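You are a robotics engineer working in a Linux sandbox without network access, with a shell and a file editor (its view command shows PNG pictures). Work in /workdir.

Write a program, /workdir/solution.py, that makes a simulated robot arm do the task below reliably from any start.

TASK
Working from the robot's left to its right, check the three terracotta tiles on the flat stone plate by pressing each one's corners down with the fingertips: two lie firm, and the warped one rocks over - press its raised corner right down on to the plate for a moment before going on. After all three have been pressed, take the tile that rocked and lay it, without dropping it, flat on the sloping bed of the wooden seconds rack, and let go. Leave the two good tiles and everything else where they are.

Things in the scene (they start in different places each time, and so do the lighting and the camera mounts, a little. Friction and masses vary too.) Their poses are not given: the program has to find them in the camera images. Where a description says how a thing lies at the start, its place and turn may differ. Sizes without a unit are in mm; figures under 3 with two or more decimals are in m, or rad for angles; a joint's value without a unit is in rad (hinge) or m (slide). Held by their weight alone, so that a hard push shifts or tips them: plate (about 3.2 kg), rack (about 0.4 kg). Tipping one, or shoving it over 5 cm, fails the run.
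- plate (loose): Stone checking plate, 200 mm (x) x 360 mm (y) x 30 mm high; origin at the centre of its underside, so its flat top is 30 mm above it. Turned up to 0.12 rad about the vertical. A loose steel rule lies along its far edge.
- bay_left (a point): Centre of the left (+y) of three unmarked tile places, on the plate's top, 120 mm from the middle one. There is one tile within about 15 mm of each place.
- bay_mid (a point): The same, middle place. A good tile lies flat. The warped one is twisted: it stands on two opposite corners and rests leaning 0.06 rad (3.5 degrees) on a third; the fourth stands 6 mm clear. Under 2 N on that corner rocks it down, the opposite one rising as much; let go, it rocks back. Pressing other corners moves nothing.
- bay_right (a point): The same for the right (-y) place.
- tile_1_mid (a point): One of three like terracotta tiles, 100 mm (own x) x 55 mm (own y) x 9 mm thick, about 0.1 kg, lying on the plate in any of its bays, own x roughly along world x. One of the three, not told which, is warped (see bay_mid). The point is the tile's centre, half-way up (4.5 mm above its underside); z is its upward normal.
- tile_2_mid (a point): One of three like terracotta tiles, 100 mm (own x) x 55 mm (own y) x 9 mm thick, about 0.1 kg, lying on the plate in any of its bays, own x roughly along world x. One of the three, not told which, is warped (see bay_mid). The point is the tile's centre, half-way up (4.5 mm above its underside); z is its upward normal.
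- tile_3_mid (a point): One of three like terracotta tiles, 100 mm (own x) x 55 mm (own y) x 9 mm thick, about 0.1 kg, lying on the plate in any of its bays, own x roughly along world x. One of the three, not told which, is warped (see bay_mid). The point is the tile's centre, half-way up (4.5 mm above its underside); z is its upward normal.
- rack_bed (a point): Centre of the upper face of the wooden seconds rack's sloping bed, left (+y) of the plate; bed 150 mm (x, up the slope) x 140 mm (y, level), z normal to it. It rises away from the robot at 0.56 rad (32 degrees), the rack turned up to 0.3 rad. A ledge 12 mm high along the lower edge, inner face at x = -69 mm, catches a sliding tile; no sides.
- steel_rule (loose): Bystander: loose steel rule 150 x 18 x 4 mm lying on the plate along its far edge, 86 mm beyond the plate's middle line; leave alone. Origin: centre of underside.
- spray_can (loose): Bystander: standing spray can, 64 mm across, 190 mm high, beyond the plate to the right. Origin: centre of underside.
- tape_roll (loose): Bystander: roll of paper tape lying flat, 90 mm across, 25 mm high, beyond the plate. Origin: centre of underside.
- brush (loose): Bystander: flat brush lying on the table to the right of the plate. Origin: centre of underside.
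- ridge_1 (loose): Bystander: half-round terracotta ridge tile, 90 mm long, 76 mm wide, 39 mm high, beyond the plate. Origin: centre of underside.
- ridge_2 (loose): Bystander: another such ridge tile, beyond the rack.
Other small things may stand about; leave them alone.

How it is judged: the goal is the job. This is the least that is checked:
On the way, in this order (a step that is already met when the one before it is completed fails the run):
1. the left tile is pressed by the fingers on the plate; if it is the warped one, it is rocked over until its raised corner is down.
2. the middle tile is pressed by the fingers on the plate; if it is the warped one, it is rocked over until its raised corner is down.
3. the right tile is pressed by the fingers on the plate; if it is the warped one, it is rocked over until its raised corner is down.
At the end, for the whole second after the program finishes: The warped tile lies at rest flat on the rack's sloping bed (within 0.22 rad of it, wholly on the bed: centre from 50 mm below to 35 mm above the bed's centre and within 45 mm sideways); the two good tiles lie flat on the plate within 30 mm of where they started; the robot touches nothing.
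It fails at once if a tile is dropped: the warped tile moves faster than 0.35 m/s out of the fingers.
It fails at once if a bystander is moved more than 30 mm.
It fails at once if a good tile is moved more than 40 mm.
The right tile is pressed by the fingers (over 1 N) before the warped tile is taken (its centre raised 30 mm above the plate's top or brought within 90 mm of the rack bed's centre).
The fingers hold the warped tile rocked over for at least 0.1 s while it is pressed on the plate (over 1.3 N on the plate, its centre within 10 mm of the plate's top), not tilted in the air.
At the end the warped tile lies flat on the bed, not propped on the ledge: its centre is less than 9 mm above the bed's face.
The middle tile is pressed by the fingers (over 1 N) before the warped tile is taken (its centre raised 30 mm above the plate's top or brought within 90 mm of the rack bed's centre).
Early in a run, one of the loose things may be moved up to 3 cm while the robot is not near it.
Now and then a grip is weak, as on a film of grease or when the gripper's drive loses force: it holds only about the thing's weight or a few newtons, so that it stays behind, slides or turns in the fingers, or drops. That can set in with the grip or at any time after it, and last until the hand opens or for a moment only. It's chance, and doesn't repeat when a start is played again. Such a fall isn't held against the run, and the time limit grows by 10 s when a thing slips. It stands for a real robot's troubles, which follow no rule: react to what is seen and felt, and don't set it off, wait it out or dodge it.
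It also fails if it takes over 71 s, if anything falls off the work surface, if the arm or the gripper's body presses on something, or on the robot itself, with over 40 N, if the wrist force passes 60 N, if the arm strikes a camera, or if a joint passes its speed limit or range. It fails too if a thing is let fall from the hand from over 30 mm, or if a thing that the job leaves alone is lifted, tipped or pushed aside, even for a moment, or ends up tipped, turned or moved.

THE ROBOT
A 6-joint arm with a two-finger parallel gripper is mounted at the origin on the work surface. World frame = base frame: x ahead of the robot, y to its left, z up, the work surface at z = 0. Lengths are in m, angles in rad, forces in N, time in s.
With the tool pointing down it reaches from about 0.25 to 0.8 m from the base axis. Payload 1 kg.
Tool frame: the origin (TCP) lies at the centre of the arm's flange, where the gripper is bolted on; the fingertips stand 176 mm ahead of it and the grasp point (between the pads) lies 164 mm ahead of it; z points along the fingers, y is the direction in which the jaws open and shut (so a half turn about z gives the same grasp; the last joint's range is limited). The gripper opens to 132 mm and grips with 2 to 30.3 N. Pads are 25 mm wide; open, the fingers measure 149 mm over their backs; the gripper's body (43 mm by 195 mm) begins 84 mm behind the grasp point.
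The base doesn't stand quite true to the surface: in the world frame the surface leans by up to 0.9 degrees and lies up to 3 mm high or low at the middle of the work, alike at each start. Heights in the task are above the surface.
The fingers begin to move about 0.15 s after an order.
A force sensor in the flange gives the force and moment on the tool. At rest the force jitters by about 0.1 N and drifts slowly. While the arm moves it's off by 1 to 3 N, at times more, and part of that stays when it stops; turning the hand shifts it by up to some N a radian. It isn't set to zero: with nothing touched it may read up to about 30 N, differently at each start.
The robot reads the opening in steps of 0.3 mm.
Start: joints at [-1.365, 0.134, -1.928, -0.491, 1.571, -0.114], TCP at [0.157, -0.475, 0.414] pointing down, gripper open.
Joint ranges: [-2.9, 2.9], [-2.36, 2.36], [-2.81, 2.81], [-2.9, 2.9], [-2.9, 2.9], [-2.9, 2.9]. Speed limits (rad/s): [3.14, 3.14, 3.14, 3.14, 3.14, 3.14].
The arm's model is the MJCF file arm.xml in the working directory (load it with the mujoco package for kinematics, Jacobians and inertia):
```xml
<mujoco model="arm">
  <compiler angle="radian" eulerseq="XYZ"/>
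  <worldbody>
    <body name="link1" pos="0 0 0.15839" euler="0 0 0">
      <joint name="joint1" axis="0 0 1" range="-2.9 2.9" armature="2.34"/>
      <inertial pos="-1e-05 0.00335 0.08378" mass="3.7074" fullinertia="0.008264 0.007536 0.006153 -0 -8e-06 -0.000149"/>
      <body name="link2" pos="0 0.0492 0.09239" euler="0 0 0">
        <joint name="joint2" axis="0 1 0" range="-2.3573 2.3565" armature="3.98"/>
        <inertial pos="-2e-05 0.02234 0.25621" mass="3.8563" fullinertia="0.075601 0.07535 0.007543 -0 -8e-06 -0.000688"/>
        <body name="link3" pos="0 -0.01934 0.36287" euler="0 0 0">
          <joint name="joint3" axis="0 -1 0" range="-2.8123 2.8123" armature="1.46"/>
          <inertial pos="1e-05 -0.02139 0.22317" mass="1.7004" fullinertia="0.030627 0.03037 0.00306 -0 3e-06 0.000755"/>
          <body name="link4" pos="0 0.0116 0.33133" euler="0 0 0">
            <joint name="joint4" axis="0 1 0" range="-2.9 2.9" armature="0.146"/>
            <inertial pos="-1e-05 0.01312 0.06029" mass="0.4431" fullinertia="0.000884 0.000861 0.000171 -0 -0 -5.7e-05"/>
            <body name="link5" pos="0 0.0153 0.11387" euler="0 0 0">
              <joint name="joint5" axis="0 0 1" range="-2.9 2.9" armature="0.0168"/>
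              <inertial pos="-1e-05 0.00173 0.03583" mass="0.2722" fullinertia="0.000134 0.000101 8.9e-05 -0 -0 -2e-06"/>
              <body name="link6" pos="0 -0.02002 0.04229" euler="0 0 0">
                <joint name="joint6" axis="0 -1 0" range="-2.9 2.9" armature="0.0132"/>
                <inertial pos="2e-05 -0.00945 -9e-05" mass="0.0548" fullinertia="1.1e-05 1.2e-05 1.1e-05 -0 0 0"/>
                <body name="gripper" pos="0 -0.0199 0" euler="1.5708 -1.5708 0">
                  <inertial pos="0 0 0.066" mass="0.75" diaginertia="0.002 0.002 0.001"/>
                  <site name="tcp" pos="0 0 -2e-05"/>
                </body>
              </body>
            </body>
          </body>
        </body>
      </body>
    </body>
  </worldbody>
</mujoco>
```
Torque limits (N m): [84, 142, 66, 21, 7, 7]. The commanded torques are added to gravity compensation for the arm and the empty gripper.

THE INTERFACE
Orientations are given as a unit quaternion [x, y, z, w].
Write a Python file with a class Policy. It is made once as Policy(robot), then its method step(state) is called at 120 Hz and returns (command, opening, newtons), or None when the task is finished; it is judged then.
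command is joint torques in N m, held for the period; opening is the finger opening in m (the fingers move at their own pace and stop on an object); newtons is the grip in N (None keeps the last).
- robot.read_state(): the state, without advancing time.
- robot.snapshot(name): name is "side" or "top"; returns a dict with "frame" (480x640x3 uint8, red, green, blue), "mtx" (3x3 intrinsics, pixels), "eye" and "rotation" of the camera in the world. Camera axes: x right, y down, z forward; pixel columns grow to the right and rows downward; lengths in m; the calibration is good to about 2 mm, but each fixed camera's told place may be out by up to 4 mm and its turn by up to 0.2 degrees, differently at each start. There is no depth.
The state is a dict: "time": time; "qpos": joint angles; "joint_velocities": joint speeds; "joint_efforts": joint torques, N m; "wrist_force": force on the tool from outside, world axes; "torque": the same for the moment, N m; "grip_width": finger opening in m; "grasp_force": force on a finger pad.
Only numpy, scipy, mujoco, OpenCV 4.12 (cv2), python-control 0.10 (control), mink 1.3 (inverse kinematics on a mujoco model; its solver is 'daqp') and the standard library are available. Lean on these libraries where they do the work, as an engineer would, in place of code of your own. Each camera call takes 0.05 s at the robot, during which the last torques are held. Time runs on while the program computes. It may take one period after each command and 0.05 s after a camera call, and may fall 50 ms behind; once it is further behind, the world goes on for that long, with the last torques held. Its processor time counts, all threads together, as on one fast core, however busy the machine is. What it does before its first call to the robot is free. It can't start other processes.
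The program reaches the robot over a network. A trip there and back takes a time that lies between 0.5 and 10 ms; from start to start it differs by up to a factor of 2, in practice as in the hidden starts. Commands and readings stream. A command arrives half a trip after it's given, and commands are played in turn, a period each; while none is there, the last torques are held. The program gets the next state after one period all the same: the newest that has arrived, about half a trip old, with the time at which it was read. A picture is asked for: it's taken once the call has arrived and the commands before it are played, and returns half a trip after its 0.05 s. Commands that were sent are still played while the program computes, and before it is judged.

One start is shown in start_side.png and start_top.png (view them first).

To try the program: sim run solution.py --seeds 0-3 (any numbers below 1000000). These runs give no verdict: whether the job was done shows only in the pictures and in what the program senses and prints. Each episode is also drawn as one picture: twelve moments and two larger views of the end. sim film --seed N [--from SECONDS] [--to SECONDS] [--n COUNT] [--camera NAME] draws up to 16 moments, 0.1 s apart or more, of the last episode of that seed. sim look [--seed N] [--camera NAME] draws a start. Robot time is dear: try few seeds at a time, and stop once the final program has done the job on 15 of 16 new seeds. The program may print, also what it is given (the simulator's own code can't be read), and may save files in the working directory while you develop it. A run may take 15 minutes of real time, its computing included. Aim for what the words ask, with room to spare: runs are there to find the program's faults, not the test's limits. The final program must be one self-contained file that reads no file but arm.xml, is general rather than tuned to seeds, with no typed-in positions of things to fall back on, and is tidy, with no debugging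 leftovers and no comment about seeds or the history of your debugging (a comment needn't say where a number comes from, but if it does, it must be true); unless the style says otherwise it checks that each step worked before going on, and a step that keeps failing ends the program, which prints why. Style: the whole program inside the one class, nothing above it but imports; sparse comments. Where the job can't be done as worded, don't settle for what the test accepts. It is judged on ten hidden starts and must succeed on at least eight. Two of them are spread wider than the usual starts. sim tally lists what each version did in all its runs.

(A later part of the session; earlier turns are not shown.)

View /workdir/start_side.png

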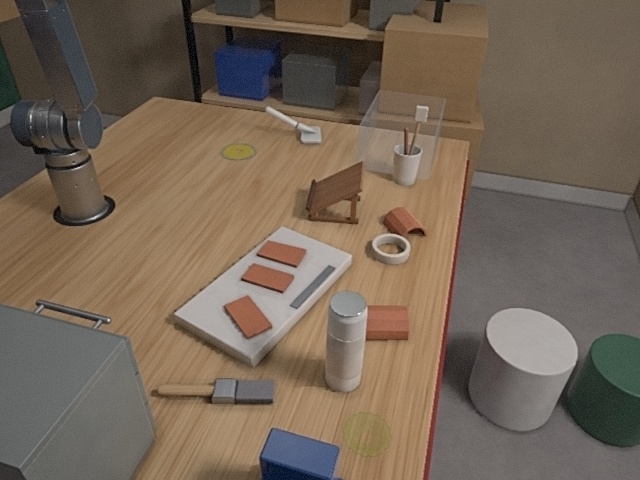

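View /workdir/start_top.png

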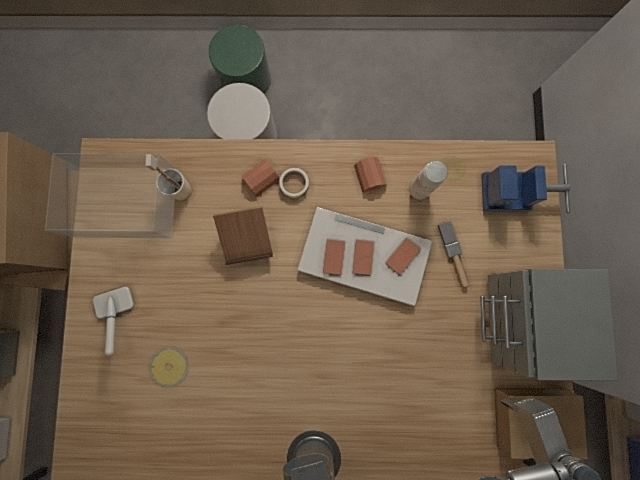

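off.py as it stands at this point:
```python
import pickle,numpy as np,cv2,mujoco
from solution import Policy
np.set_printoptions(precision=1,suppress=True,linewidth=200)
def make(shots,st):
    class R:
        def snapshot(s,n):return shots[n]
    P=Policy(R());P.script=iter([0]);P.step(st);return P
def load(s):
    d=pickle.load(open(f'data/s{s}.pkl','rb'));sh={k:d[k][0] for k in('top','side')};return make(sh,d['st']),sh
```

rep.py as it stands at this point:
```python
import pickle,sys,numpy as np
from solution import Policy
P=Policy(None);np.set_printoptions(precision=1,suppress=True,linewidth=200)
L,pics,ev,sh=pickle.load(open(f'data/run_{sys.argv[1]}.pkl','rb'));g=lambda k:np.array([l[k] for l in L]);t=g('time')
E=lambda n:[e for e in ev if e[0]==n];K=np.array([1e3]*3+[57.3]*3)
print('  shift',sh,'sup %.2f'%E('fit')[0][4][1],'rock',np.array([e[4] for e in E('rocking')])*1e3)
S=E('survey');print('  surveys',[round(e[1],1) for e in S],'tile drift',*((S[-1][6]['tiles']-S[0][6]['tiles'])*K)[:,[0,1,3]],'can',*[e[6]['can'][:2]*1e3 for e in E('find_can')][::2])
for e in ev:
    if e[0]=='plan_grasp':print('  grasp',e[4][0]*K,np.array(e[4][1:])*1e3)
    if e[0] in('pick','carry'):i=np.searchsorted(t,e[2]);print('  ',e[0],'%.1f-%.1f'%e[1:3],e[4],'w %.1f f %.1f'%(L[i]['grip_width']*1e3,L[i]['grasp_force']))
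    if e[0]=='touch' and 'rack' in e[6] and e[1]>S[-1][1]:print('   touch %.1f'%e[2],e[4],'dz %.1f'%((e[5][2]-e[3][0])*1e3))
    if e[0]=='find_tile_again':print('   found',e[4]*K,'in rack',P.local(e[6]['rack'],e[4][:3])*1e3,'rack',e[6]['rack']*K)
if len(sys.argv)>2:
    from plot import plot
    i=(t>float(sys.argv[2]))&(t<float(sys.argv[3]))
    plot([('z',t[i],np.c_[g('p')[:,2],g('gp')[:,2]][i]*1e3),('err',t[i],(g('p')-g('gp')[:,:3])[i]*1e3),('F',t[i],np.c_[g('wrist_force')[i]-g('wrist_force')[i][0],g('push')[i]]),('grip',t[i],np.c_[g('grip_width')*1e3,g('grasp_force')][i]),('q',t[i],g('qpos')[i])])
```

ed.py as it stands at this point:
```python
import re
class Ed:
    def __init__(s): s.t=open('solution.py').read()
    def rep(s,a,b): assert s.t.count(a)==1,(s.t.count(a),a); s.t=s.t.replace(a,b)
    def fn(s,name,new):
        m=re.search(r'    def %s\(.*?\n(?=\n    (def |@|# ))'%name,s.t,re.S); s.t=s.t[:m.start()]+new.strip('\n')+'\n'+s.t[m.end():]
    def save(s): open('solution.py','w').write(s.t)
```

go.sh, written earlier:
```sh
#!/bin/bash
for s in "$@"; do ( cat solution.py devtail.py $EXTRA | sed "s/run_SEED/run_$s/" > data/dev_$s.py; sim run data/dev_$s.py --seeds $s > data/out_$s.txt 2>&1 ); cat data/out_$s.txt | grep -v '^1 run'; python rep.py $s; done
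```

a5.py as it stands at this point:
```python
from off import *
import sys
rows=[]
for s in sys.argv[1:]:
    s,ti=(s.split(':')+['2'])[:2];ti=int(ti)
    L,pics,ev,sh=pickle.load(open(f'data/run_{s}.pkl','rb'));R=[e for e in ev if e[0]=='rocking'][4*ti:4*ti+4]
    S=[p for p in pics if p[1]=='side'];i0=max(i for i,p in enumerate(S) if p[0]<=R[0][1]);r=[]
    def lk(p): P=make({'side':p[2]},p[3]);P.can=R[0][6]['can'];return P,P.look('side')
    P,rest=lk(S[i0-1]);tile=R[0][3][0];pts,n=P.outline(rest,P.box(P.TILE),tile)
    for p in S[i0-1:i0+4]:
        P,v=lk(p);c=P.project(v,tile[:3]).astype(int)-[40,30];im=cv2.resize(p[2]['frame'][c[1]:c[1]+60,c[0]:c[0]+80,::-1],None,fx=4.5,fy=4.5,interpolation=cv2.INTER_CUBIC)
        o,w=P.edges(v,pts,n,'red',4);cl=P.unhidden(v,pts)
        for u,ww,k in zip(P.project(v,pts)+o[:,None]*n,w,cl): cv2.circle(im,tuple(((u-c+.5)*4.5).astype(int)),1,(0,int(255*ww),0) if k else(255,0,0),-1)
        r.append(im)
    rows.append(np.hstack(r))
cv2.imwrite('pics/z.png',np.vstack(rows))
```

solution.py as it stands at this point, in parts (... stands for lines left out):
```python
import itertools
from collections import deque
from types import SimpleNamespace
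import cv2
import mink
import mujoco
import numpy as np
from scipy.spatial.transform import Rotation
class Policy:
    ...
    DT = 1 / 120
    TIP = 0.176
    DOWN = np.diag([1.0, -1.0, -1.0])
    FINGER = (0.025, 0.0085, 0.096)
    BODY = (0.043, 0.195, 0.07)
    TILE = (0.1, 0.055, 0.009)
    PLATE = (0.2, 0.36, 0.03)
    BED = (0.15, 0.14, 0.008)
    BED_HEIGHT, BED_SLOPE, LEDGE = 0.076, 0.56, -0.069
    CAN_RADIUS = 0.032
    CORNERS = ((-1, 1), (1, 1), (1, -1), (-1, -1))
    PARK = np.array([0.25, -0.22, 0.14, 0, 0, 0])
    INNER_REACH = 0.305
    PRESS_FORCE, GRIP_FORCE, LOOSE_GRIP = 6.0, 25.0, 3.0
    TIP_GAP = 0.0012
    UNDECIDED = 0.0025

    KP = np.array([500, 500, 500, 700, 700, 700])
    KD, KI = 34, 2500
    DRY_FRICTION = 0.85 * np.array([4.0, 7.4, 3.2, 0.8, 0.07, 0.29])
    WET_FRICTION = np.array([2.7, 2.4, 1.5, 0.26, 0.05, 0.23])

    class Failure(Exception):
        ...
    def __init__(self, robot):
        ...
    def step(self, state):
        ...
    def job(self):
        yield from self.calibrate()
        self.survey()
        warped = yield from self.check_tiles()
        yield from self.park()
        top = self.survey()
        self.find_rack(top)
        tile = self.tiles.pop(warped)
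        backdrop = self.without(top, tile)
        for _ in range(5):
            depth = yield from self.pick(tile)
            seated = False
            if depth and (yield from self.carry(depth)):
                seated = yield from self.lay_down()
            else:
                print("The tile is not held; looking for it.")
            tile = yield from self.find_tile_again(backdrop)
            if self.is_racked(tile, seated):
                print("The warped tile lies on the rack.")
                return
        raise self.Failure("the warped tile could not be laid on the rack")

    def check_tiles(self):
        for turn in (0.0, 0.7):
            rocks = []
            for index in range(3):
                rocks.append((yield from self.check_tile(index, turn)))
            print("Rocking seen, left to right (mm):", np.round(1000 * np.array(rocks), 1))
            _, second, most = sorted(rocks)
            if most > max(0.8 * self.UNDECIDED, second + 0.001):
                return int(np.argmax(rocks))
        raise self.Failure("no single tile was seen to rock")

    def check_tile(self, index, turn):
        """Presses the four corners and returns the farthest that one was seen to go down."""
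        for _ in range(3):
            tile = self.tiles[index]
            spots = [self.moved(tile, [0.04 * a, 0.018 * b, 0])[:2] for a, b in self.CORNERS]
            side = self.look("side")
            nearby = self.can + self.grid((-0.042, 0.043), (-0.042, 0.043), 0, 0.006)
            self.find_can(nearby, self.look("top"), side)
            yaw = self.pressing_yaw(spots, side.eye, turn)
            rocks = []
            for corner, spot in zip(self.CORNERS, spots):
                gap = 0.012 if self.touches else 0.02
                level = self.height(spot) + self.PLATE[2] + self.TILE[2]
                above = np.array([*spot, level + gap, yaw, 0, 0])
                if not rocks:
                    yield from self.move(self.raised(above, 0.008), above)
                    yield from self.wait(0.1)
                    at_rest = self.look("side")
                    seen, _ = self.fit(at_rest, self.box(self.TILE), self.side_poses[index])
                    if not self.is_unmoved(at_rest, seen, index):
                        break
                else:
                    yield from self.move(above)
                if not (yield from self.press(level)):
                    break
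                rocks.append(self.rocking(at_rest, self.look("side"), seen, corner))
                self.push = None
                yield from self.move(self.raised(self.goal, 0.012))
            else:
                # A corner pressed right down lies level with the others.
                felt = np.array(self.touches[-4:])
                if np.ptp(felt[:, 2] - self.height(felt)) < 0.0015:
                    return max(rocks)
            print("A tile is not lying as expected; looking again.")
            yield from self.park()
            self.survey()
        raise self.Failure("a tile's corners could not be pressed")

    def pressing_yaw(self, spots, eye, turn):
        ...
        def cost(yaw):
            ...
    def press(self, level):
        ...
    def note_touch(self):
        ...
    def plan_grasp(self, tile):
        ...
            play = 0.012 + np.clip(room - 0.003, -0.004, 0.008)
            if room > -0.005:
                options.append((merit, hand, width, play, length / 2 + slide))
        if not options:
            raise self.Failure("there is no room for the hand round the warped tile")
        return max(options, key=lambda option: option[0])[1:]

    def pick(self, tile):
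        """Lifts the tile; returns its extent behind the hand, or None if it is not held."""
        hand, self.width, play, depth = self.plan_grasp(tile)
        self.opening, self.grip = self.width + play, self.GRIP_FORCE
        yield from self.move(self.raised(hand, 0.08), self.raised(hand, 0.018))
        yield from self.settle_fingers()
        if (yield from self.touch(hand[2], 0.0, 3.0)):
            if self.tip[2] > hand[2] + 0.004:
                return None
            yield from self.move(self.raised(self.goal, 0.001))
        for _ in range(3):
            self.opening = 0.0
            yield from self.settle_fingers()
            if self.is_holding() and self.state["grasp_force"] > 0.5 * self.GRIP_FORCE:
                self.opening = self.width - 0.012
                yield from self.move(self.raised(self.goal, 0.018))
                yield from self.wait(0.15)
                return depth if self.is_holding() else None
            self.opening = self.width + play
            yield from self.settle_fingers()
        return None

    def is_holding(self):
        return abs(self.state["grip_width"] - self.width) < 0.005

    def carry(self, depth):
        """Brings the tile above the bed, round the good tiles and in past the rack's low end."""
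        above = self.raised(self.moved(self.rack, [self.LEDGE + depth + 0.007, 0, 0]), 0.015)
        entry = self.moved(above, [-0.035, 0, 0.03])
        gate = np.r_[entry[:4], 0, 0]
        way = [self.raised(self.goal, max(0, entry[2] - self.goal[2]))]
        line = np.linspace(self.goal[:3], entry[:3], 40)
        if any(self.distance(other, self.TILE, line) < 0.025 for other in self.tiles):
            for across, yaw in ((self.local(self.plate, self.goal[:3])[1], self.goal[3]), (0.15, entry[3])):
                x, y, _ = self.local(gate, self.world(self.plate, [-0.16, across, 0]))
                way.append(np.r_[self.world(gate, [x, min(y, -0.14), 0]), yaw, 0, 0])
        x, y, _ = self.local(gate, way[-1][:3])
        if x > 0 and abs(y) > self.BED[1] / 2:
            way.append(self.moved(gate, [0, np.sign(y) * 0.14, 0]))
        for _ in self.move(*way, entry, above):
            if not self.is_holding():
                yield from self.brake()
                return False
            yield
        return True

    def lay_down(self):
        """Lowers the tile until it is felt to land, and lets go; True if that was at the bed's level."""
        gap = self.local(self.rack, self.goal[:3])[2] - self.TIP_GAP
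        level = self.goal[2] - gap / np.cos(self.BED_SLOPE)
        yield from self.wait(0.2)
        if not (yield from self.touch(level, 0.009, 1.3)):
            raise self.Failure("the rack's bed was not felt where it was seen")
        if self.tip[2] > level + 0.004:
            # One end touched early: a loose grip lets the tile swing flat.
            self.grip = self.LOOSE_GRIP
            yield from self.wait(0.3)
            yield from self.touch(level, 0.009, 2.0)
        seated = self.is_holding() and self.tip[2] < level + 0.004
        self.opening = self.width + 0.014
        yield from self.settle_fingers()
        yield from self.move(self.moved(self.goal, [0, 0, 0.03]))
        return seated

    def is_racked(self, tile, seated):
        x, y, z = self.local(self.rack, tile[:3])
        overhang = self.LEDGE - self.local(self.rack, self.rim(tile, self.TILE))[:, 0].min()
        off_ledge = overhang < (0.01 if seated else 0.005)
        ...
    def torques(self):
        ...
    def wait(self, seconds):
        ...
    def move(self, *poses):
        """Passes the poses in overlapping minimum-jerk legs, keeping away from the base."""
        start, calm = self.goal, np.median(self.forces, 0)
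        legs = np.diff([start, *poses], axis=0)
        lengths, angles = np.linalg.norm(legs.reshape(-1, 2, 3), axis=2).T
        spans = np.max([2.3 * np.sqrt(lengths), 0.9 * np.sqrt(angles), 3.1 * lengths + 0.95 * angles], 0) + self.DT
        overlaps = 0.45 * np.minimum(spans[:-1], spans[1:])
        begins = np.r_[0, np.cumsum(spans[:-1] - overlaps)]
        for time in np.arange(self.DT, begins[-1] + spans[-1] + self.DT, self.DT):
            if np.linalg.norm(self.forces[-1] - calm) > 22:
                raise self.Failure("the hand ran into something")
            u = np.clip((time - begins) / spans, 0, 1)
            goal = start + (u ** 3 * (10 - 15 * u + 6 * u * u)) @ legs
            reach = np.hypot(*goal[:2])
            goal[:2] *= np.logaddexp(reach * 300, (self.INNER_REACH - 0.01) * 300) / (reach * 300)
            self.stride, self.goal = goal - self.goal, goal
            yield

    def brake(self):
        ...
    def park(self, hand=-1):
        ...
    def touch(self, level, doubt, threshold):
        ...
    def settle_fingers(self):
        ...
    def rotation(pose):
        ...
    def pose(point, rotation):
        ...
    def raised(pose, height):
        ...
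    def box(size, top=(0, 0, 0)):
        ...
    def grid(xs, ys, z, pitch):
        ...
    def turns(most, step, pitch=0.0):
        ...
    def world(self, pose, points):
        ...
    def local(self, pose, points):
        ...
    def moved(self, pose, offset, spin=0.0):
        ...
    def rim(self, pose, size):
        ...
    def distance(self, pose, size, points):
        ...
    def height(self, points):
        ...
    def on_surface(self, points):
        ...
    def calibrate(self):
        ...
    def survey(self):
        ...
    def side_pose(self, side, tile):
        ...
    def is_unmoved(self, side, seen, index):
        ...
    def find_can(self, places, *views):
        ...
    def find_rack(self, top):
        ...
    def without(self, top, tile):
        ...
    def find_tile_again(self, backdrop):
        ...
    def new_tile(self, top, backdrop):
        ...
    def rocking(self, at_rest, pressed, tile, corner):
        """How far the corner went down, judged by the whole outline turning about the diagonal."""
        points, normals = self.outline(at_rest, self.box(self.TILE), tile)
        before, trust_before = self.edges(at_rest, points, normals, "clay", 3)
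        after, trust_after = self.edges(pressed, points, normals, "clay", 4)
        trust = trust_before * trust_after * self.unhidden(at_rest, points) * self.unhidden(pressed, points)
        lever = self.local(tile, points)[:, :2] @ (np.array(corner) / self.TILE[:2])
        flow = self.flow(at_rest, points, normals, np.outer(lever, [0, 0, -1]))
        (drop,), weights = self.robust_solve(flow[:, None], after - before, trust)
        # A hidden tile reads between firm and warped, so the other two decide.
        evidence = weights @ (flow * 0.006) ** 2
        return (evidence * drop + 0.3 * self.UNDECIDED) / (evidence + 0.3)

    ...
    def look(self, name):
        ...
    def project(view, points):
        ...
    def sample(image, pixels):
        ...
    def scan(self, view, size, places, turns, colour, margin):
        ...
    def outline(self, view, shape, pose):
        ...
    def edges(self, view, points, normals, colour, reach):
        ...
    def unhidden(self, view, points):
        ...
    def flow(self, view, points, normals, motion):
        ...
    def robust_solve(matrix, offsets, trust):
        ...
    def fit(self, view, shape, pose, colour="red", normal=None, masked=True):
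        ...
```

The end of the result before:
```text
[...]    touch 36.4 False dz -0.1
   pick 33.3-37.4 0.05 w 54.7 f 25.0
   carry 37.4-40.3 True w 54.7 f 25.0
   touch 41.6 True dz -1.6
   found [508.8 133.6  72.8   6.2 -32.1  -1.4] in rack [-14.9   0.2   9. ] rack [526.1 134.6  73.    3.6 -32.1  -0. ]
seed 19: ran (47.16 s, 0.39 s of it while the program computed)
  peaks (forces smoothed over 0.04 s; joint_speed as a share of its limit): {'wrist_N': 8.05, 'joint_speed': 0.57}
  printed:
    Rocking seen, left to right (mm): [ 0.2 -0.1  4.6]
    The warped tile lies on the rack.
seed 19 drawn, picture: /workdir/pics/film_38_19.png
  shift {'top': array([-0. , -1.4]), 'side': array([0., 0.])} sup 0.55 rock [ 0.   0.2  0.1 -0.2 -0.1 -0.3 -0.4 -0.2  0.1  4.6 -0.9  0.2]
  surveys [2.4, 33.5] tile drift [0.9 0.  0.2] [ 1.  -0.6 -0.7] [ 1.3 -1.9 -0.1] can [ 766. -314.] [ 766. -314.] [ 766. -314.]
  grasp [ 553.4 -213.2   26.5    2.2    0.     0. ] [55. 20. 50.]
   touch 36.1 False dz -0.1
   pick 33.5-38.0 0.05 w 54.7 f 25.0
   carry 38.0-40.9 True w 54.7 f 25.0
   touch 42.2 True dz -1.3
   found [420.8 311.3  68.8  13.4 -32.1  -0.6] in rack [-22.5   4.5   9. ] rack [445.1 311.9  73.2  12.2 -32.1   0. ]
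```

```bash
cd /workdir; sed -i "s/'red',4/'clay',4/" a5.py; python a5.py 11 0 0:1 18; cat > a8.py <<'E'
from off import *
import sys
for s in sys.argv[1:]:
    L,pics,ev,shf=pickle.load(open(f'data/run_{s}.pkl','rb'));g=lambda k:np.array([l[k] for l in L]);t=g('time');v=abs(g('joint_velocities'))
    T=[p for p in pics if p[1]=='top'];o=[]
    for p in(T[0],T[-1]):
        P=make({'top':p[2]},p[3]);P.shift=shf;top=P.look('top');o.append([P.fit(top,P.box(P.TILE),x)[0] for x in ev[-1][6]['tiles']]+[P.fit(top,P.box(P.PLATE),ev[-1][6]['plate'],'grey')[0],P.fit(top,P.box(P.BED),ev[-1][6]['rack'],normal=[0,0,1])[0]])
    print(s,'vmax j',v.max(0).argmax()+1,t[v.max(1).argmax()],'q3min %.2f'%g('qpos')[:,2].min(),'drift',*((np.array(o[1])-o[0])[:,[0,1,3]]*[1e3,1e3,57]))
E
python a8.py 11 18 0 1 7 19; cp pics/z.png pics/z2.png; python rep.py 19 35 44 >/dev/null
```

View /workdir/pics/z2.png

View /workdir/pics/z.png

```text
11 vmax j 6 32.5 q3min -2.61 drift [ 0.5 -0.2 -0.1] [ 1.4 -0.4 -0.6] [-0.   0.1  0. ] [-7. 13. -1.]
18 vmax j 6 32.1417 q3min -2.62 drift [ 0.6 -0.5  0.1] [ 0.6 -0.2 -0.3] [ 0. -0. -0.] [ 3.9 25.4  0.4]
0 vmax j 4 40.1167 q3min -2.76 drift [ 0.7 -0.4  0.1] [ 1.1 -0.5  0.2] [-0.1 -0.1  0. ] [  2.5 -17.   -0.1]
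1 vmax j 4 39.3833 q3min -2.67 drift [ 0.6 -0.2  0.3] [ 0.8 -0.1  0. ] [ 0.  -0.1 -0. ] [ 22.4 -10.1  -0.5]
7 vmax j 4 39.5417 q3min -2.66 drift [ 0.7 -0.2  0.1] [ 1.  -0.2 -0. ] [-0.  -0.1  0. ] [-13.7  -7.5  -0.1]
19 vmax j 4 44.3833 q3min -2.77 drift [ 0.9  0.2 -0.5] [ 0.6 -0.3 -0.2] [ 0.  -0.1 -0. ] [13.4 10.7 -3.2]
```

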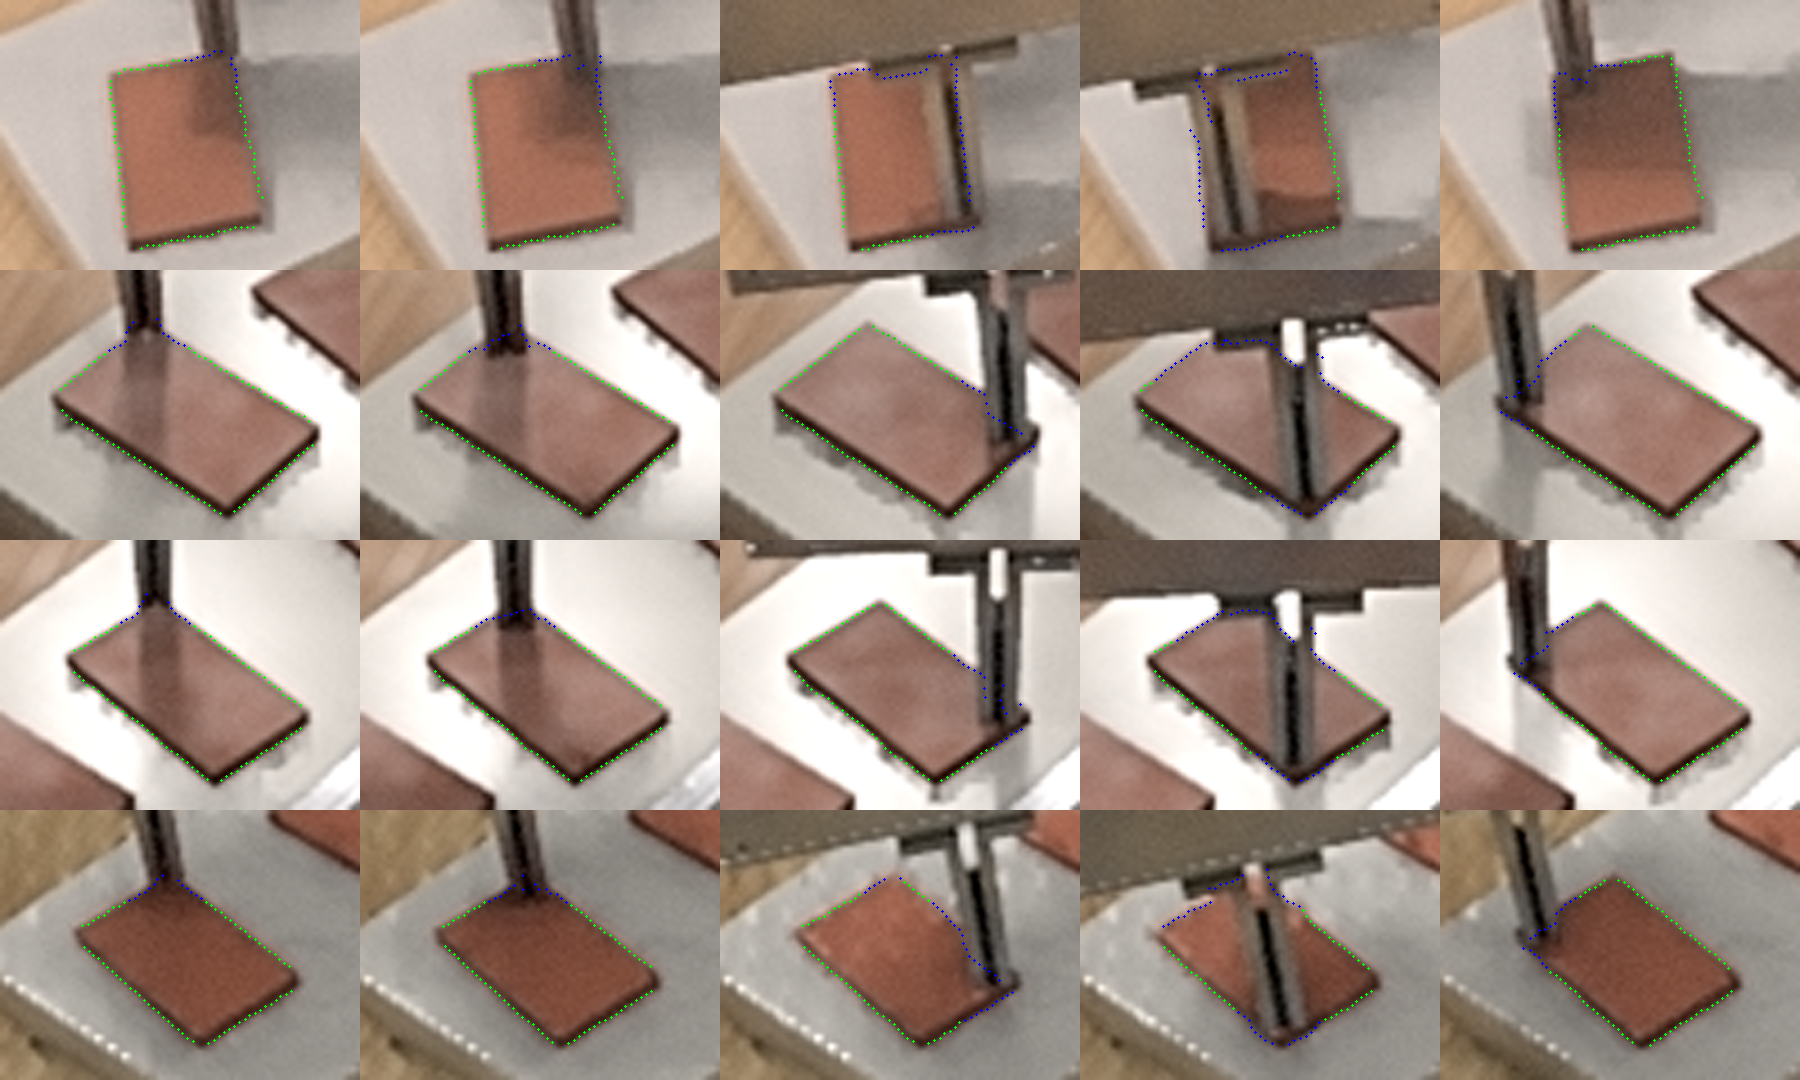

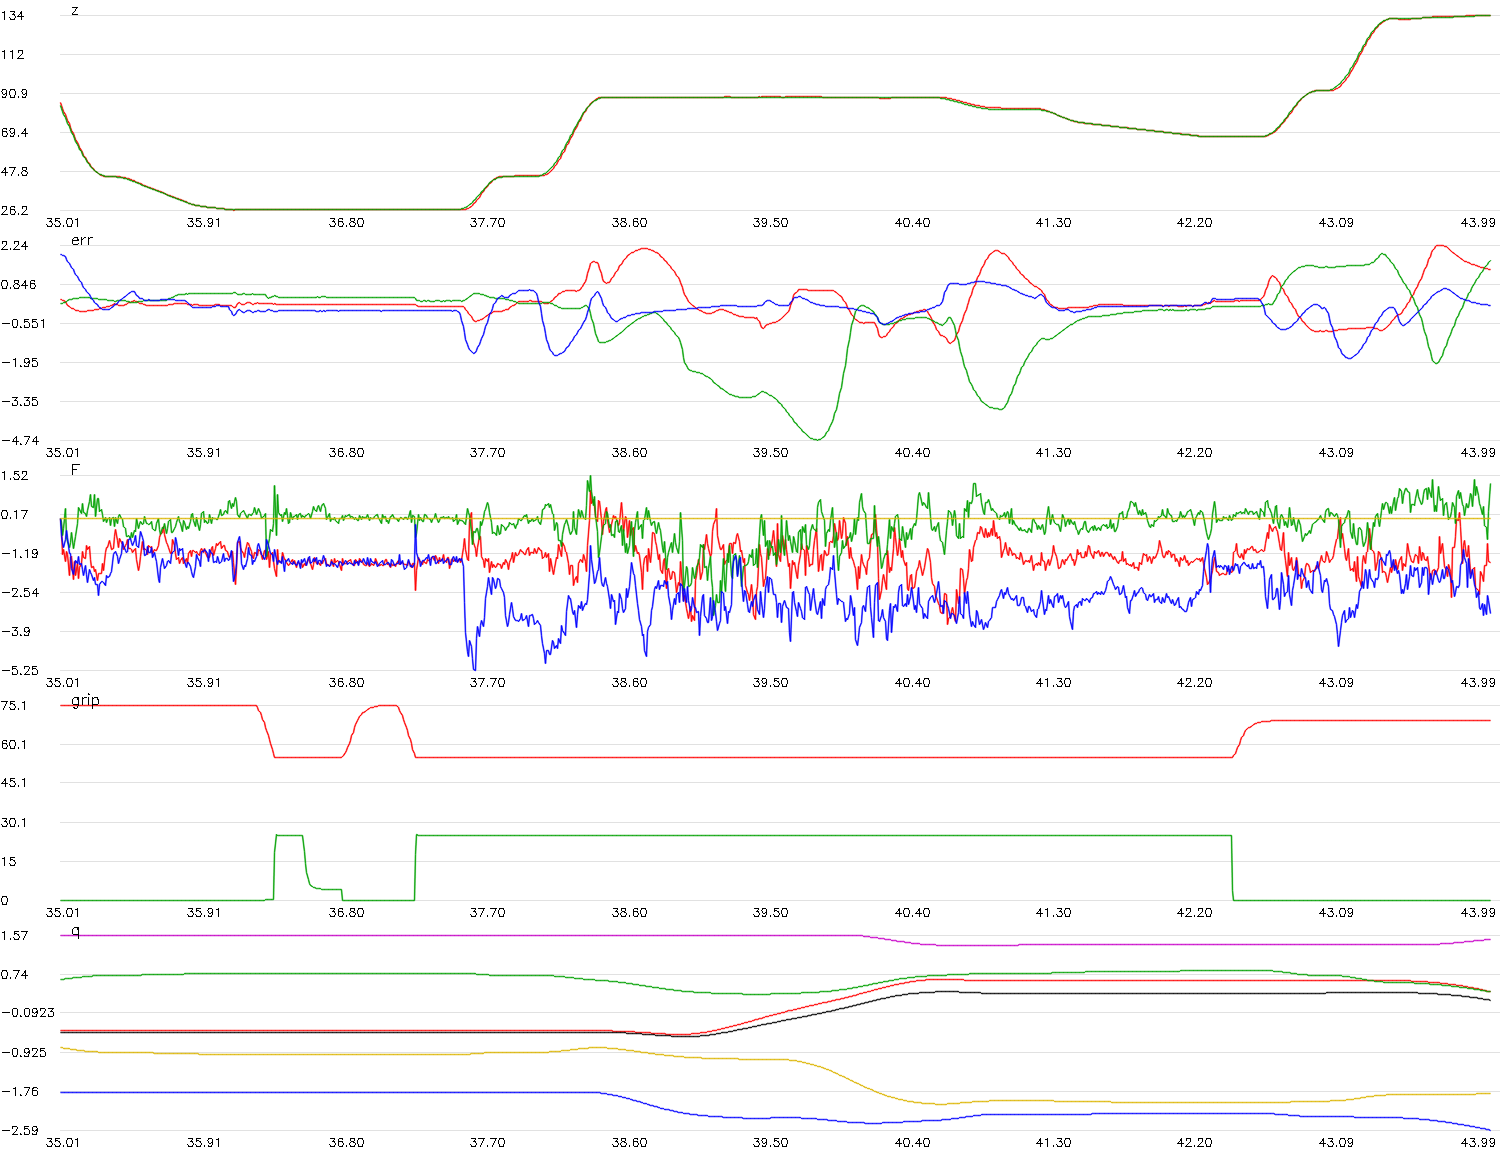

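```bash
cd /workdir; cat > a9.py <<'E'
from off import *
import sys
np.set_printoptions(precision=2)
for s in sys.argv[1:]:
    L,pics,ev,sh=pickle.load(open(f'data/run_{s}.pkl','rb'));S=[p for p in pics if p[1]=='side'];RR=[e for e in ev if e[0]=='rocking']
    Z=np.array([e[5][2] for e in RR]).reshape(3,4);evd=[]
    for ti in range(3):
        R=RR[4*ti:4*ti+4];i0=max(i for i,p in enumerate(S) if p[0]<=R[0][1]);lk=lambda p:make({'side':p[2]},p[3]);P=lk(S[i0-1]);f=P.robust_solve
        def rs(m,o,t): r=f(m,o,t);evd.append(r[1]@(m[:,0]*.006)**2);return r
        P.robust_solve=rs
        for k in range(4):P.rocking(P.look('side'),lk(S[i0+k]).look('side'),*R[k][3])
    print(s,'twist',Z@[1,-1,1,-1]*1e3,'evidence',np.round(evd))
E
python a9.py 3 10 23 11 18 0 1 7 19
```

```text
3 twist [-0.01  0.68  0.03] evidence [51. 45. 39. 50. 53. 40. 10. 37. 64. 54. 21. 59.]
10 twist [0.02 0.02 0.69] evidence [41. 45. 24. 39. 51. 48. 25. 47. 11. 26. 10.  3.]
23 twist [0.63 0.04 0.05] evidence [40. 40. 19. 36. 53. 54. 34. 51. 66. 46. 34. 83.]
11 twist [ 0.57 -0.03  0.  ] evidence [34. 28.  6. 29. 37. 29.  7. 31. 34.  6.  2. 20.]
18 twist [ 0.7   0.03 -0.  ] evidence [45. 31. 12. 34. 46. 31. 12. 41. 43. 32. 10. 34.]
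0 twist [ 0.71 -0.    0.02] evidence [51. 36. 15. 42. 60. 46. 16. 50. 67. 56. 18. 51.]
1 twist [0.03 0.04 0.73] evidence [60. 58. 37. 61. 73. 64. 41. 69. 71. 51. 18. 43.]
7 twist [ 0.02  0.62 -0.02] evidence [45. 29. 15. 41. 35. 17.  5. 27. 65. 49. 20. 62.]
19 twist [0.02 0.03 0.67] evidence [52. 46. 27. 45. 48. 41. 15. 48. 59. 48. 26. 49.]
```

```bash
cd /workdir; cat > e3.py <<'E'
from ed import Ed
e=Ed()
e.rep("    UNDECIDED = 0.0025\n","    WARPED_ROCK, WARPED_TWIST = 0.004, 0.00065\n")
e.fn('check_tiles','''
    def check_tiles(self):
        """Returns the index of the tile that was seen to rock and felt to be twisted."""
        signs, to_check = np.zeros((3, 2)), range(3)
        for turn in (0.0, 0.7):
            for index in to_check:
                signs[index] = yield from self.check_tile(index, turn)
                print("Tile {}: rocks {:.1f} mm, twist {:.2f} mm".format(index + 1, *1000 * signs[index]))
            warps = np.mean(signs / [self.WARPED_ROCK, self.WARPED_TWIST], 1)
            _, second, first = np.argsort(warps)
            if warps[first] > max(0.3, 2 * warps[second]):
                return first
            to_check = sorted((first, second))
        raise self.Failure("no single tile was found to rock")
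''')
e.rep('''"""Presses the four corners and returns the farthest that one was seen to go down."""''','''"""Presses the four corners; returns the most one was seen to sink, and the twist felt."""''')
e.rep("return max(rocks)","return max(rocks), abs(felt[:, 2] @ [1, -1, 1, -1])")
e.rep("# A hidden tile reads between firm and warped, so the other two decide.","# The less of the moving outline is in view, the less the reading counts.")
e.rep("(evidence * drop + 0.3 * self.UNDECIDED) / (evidence + 0.3)","drop * evidence / (evidence + 8)")
e.fn('pick','''
    def pick(self, tile):
        """Lifts the tile; returns its extent behind the hand, or None if it is not held."""
        hand, self.width, play, depth = self.plan_grasp(tile)
        self.opening, self.grip = self.width + play, self.GRIP_FORCE
        yield from self.move(np.r_[hand[:2], self.PARK[2], hand[3:]], self.raised(hand, 0.025))
        for _ in range(3):
            yield from self.settle_fingers()
            if (yield from self.touch(hand[2], 0.0, 3.0)):
                if self.tip[2] > hand[2] + 0.004:
                    return None
                yield from self.move(self.raised(self.goal, 0.001))
            self.opening = self.width - 0.025
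            yield from self.settle_fingers()
            if self.is_firm():
                low = self.goal
                yield from self.move(self.raised(low, 0.012))
                yield from self.wait(0.1)
                if self.is_firm():
                    return depth
                if not self.is_holding():
                    return None
                yield from self.touch(low[2], 0.0, 3.0)
            print("The grip is weak; gripping again.")
            self.opening = self.width + play
        return None

    def is_firm(self):
        return self.is_holding() and self.state["grasp_force"] > 0.5 * self.GRIP_FORCE
''')
e.rep('''                print("The tile is not held; looking for it.")
''','''                print("The tile is not held; looking for it.")
            yield from self.let_go()
''')
e.fn('lay_down','''
    def lay_down(self):
        """Lowers the tile until it is felt to land; True if that was at the bed's level."""
        gap = self.local(self.rack, self.goal[:3])[2] - self.TIP_GAP
        level = self.goal[2] - gap / np.cos(self.BED_SLOPE)
        # After the first touch, a loose grip lets the tile swing flat.
        for self.grip, threshold in ((self.GRIP_FORCE, 1.3), (self.LOOSE_GRIP, 1.8)):
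            yield from self.wait(0.25)
            if not (yield from self.touch(level, 0.009, threshold)):
                raise self.Failure("the rack's bed was not felt where it was seen")
        return self.is_holding() and self.tip[2] < level + 0.004

    def let_go(self):
        self.opening = max(self.width, self.state["grip_width"]) + 0.014
        yield from self.settle_fingers()
        yield from self.move(self.moved(self.goal, [0, 0, 0.03]))
''')
e.rep("max(self.width, self.state[\"grip_width\"]) + 0.014","max(self.opening, self.width + 0.012)")
e.rep("depth + 0.007","depth + 0.006")
e.rep("np.linalg.norm(legs.reshape(-1, 2, 3), axis=2).T","np.linalg.norm((legs * [1, 1, 1, 1, 1.7, 1.7]).reshape(-1, 2, 3), axis=2).T")
e.rep('''            reach = np.hypot(*goal[:2])
            goal[:2] *= np.logaddexp(reach * 300, (self.INNER_REACH - 0.01) * 300) / (reach * 300)''','''            reach, least = np.hypot(*goal[:2]), self.INNER_REACH + 0.12 * max(0, -goal[4])
            goal[:2] *= np.logaddexp(300 * reach, 300 * least) / (300 * reach)''')
e.rep("INNER_REACH = 0.305","INNER_REACH = 0.3")
e.save()
E
python e3.py
cat > inj.py <<'E'

_Q=Policy
class Policy(_Q):
    t0=None
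    def carry(s,d):
        if s.t0 is None: s.t0=s.state['time']+WHEN
        return (yield from _P.carry(s,d))
    def step(s,st):
        r=super().step(st)
        if r and s.t0 and s.t0<st['time']<s.t0+.3: return r[0],.059,r[2]
        return r
E
cat >> rep.py <<'E'
from off import make
T=[p for p in pics if p[1]=='top'];o=[]
for p in([p for p in T if p[0]<=S[-1][1]][-1],T[-1]):
    Q=make({'top':p[2]},p[3]);Q.shift=sh;Q.surface=ev[-1][6]['surface'];v=Q.look('top');o.append(Q.fit(v,Q.box(Q.BED),ev[-1][6]['rack'],normal=[0,0,1])[0])
print('  rack moved by placing',((o[1]-o[0])*K)[[0,1,3]],'q3min %.2f'%g('qpos')[:,2].min(),'maxerr %.1f'%(abs(g('p')-g('gp')[:,:3]).max()*1e3),'min grip in carry',[round(g('grasp_force')[(t>e[1])&(t<e[2])].min(),1) for e in E('carry')])
E
sed -i "s/^print('  rack moved/o2=[[make({'top':p[2]},p[3]) for p in(T[0],T[-1])]][0];dd=[]\nfor Q in o2: Q.shift=sh;dd.append([Q.fit(Q.look('top'),Q.box(Q.TILE),x)[0] for x in ev[-1][6]['tiles']])\nprint('  good tiles moved',*((np.array(dd[1])-dd[0])*K)[:,[0,1,3]])\n&/" rep.py
for a in "2 0.1" "4 0.9" "5 1.5" "6 2.2"; do set -- $a; sed "s/WHEN/$2/" inj.py > data/inj.py; EXTRA=data/inj.py ./go.sh $1; done
```

```text
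seed 2: ran (54.4 s, 0.39 s of it while the program computed)
  peaks (forces smoothed over 0.04 s; joint_speed as a share of its limit): {'wrist_N': 7.59, 'joint_speed': 0.47}
  printed:
    Tile 1: rocks 0.1 mm, twist 0.02 mm
    Tile 2: rocks 0.2 mm, twist 0.01 mm
    Tile 3: rocks 4.3 mm, twist 0.65 mm
    The tile is not held; looking for it.
    The warped tile lies on the rack.
seed 2 drawn, picture: /workdir/pics/film_39_2.png
  shift {'top': array([ 0.4, -2. ]), 'side': array([0., 0.])} sup 0.52 rock [-0.1  0.1  0.  -0.1 -0.  -0.1  0.2  0.   0.1  4.3 -1.1 -0.1]
  surveys [2.5, 33.7] tile drift [1.3 0.2 0.2] [ 1.  -0.3 -0.2] [ 0.6 -1.5 -1.3] can [ 760. -302.] [ 760. -302.] [ 760. -302.]
  grasp [ 593.  -146.9   27.3   -1.4    0.     0. ] [55. 20. 50.]
   touch 36.6 False dz -0.1
   pick 33.7-37.5 0.05 w 54.7 f 25.0
   carry 37.5-38.3 False w 30.3 f 0.0
   found [ 599.  -138.3   36.    -3.6    0.     0. ] in rack [  44.9 -451.5  -73. ] rack [514.7 311.9  74.    0.9 -32.1  -0. ]
  grasp [ 599.  -138.3   28.2   -3.6    0.     0. ] [55. 20. 50.]
   touch 43.5 False dz -0.1
   pick 40.8-44.4 0.05 w 54.7 f 25.0
   carry 44.4-47.6 True w 54.7 f 25.0
   touch 48.7 True dz 0.9
   touch 49.0 True dz 0.8
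   found [494.3 312.9  71.8   2.5 -32.1  -0.8] in rack [-18.5   1.3   9. ] rack [514.7 311.9  74.    0.9 -32.1  -0. ]
  good tiles moved [1.  0.2 0.4] [ 0.6 -0.4  0. ]
  rack moved by placing [-1.2 -0.6 -0.2] q3min -2.71 maxerr 5.8 min grip in carry [np.float64(0.0), np.float64(25.0)]
seed 4: ran (54.11 s, 0.4 s of it while the program computed)
  peaks (forces smoothed over 0.04 s; joint_speed as a share of its limit): {'wrist_N': 7.76, 'joint_speed': 0.52}
  printed:
    Tile 1: rocks 0.1 mm, twist 0.02 mm
    Tile 2: rocks 0.1 mm, twist 0.00 mm
    Tile 3: rocks 4.8 mm, twist 0.71 mm
    The tile is not held; looking for it.
    The warped tile lies on the rack.
seed 4 drawn, picture: /workdir/pics/film_40_4.png
  shift {'top': array([0.3, 1.6]), 'side': array([0., 0.])} sup 0.48 rock [-0.1  0.1 -0.1 -0.2 -0.1  0.1 -0.2  0.  -0.   4.8 -1.4 -2.1]
  surveys [2.5, 33.2] tile drift [ 1.3 -0.5  1.2] [ 1.3 -0.9  0.1] [ 1.1 -2.3 -1. ] can [ 814. -398.] [ 820. -404.] [ 820. -404.]
  grasp [ 614.8 -334.5   26.7    3.1    0.     0. ] [55. 20. 50.]
   touch 36.1 False dz -0.1
   pick 33.2-37.0 0.05 w 54.7 f 25.0
   carry 37.0-38.7 False w 30.3 f 0.0
   found [ 476.8 -273.9    3.3    8.    -0.7    0.2] in rack [-185.9 -478.1   32.5] rack [606.2 218.5  74.6   5.4 -32.1   0. ]
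  grasp [ 476.8 -273.8   -4.5    8.    -0.7    0.2] [55. 20. 50.]
   touch 43.5 False dz -0.0
   pick 41.0-44.4 0.05 w 54.7 f 25.0
   carry 44.4-47.5 True w 54.7 f 25.0
   touch 48.5 True dz 2.1
   touch 48.8 True dz 1.9
   found [582.4 215.6  70.2   6.3 -32.1  -0.5] in rack [-22.6  -0.6   9. ] rack [606.2 218.5  74.6   5.4 -32.1   0. ]
  good tiles moved [ 0.6 -0.2  0.7] [ 0.9 -0.  -0.1]
  rack moved by placing [-0.2 -0.2  0. ] q3min -2.62 maxerr 6.2 min grip in carry [np.float64(0.0), np.float64(25.0)]
seed 5: ran (57.17 s, 0.38 s of it while the program computed)
  peaks (forces smoothed over 0.04 s; joint_speed as a share of its limit): {'wrist_N': 7.86, 'joint_speed': 0.56}
  printed:
    Tile 1: rocks 3.5 mm, twist 0.64 mm
    Tile 2: rocks 0.1 mm, twist 0.00 mm
    Tile 3: rocks 0.0 mm, twist 0.00 mm
    The tile is not held; looking for it.
    The warped tile lies on the rack.
seed 5 drawn, picture: /workdir/pics/film_41_5.png
  shift {'top': array([0. , 0.5]), 'side': array([0., 0.])} sup 0.48 rock [ 0.2  3.5 -2.7 -0.   0.   0.   0.1 -0.2 -0.1 -0.  -0.   0. ]
  surveys [2.5, 34.0] tile drift [ 0.6 -1.3  0. ] [ 1.4 -0.7 -0.2] [ 1. -1. -0.] can [ 772. -350.] [ 772. -350.] [ 772. -350.]
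  grasp [596.9  -3.6  28.2   6.7   0.    0. ] [55. 20. 50.]
   touch 37.0 False dz -0.1
   pick 34.0-38.0 0.05 w 54.7 f 25.0
   carry 38.0-40.2 False w 30.3 f 0.0
   found [416.3 332.8   5.2   7.7  -0.7   0.1] in rack [-120.1  -41.4   -5.2] rack [507.1 390.1  73.5   9.5 -32.1   0. ]
  grasp [416.4 332.9  -2.6   7.7  -0.7   0.1] [55. 20. 50.]
   touch 47.6 False dz -0.0
   pick 44.3-48.5 0.05 w 54.7 f 24.8
   carry 48.5-50.2 True w 54.7 f 24.8
   touch 51.3 True dz 1.3
   touch 51.6 True dz 1.3
   found [483.6 392.2  69.7  10.  -32.1  -0.3] in rack [-21.4   6.    9. ] rack [507.1 390.1  73.5   9.5 -32.1   0. ]
  good tiles moved [ 0.9 -0.2  0. ] [ 0.5 -0.3 -0.3]
  rack moved by placing [-0.2 -0.  -0. ] q3min -2.74 maxerr 5.8 min grip in carry [np.float64(0.0), np.float64(24.8)]
seed 6: ran (56.88 s, 0.42 s of it while the program computed)
  peaks (forces smoothed over 0.04 s; joint_speed as a share of its limit): {'wrist_N': 8.58, 'joint_speed': 0.53}
  printed:
    Tile 1: rocks 0.1 mm, twist 0.01 mm
    Tile 2: rocks 0.3 mm, twist 0.02 mm
    Tile 3: rocks 3.8 mm, twist 0.47 mm
    The tile is not held; looking for it.
    The warped tile lies on the rack.
seed 6 drawn, picture: /workdir/pics/film_42_6.png
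  shift {'top': array([1.5, 0.9]), 'side': array([0., 0.])} sup 0.42 rock [ 0.   0.1 -0.1  0.   0.   0.3 -0.4 -0.2  0.1  3.8 -3.1 -0.6]
  surveys [2.5, 33.8] tile drift [1.1 0.3 0.2] [ 1.2 -0.3 -0. ] [ 1.  -1.7 -1.2] can [ 766. -326.] [ 766. -326.] [ 766. -326.]
  grasp [ 641.4 -149.1   27.9   25.2    0.     0. ] [55. 20. 50.]
   touch 37.0 False dz -0.1
   pick 33.8-37.9 0.05 w 54.7 f 25.0
   carry 37.9-40.8 False w 30.3 f 0.0
   found [450.9 177.1   5.4   9.6  -0.6   0.2] in rack [-127.3  -45.1   -0.9] rack [546.6 243.5  73.7  11.9 -32.1   0. ]
  grasp [451.  177.1  -2.4   9.6  -0.6   0.2] [55. 20. 50.]
   touch 47.5 False dz -0.0
   pick 44.5-48.4 0.05 w 54.4 f 24.8
   carry 48.4-50.1 True w 54.1 f 24.8
   touch 51.3 True dz 0.2
   touch 51.6 True dz 0.0
   found [522.4 244.4  69.7  12.2 -32.1  -0.1] in rack [-22.1   5.9   9. ] rack [546.6 243.5  73.7  11.9 -32.1   0. ]
  good tiles moved [ 0.1 -0.1  0. ] [ 0.7 -0.   0.2]
  rack moved by placing [-0.  -0.2  0. ] q3min -2.69 maxerr 6.3 min grip in carry [np.float64(0.0), np.float64(24.8)]
```

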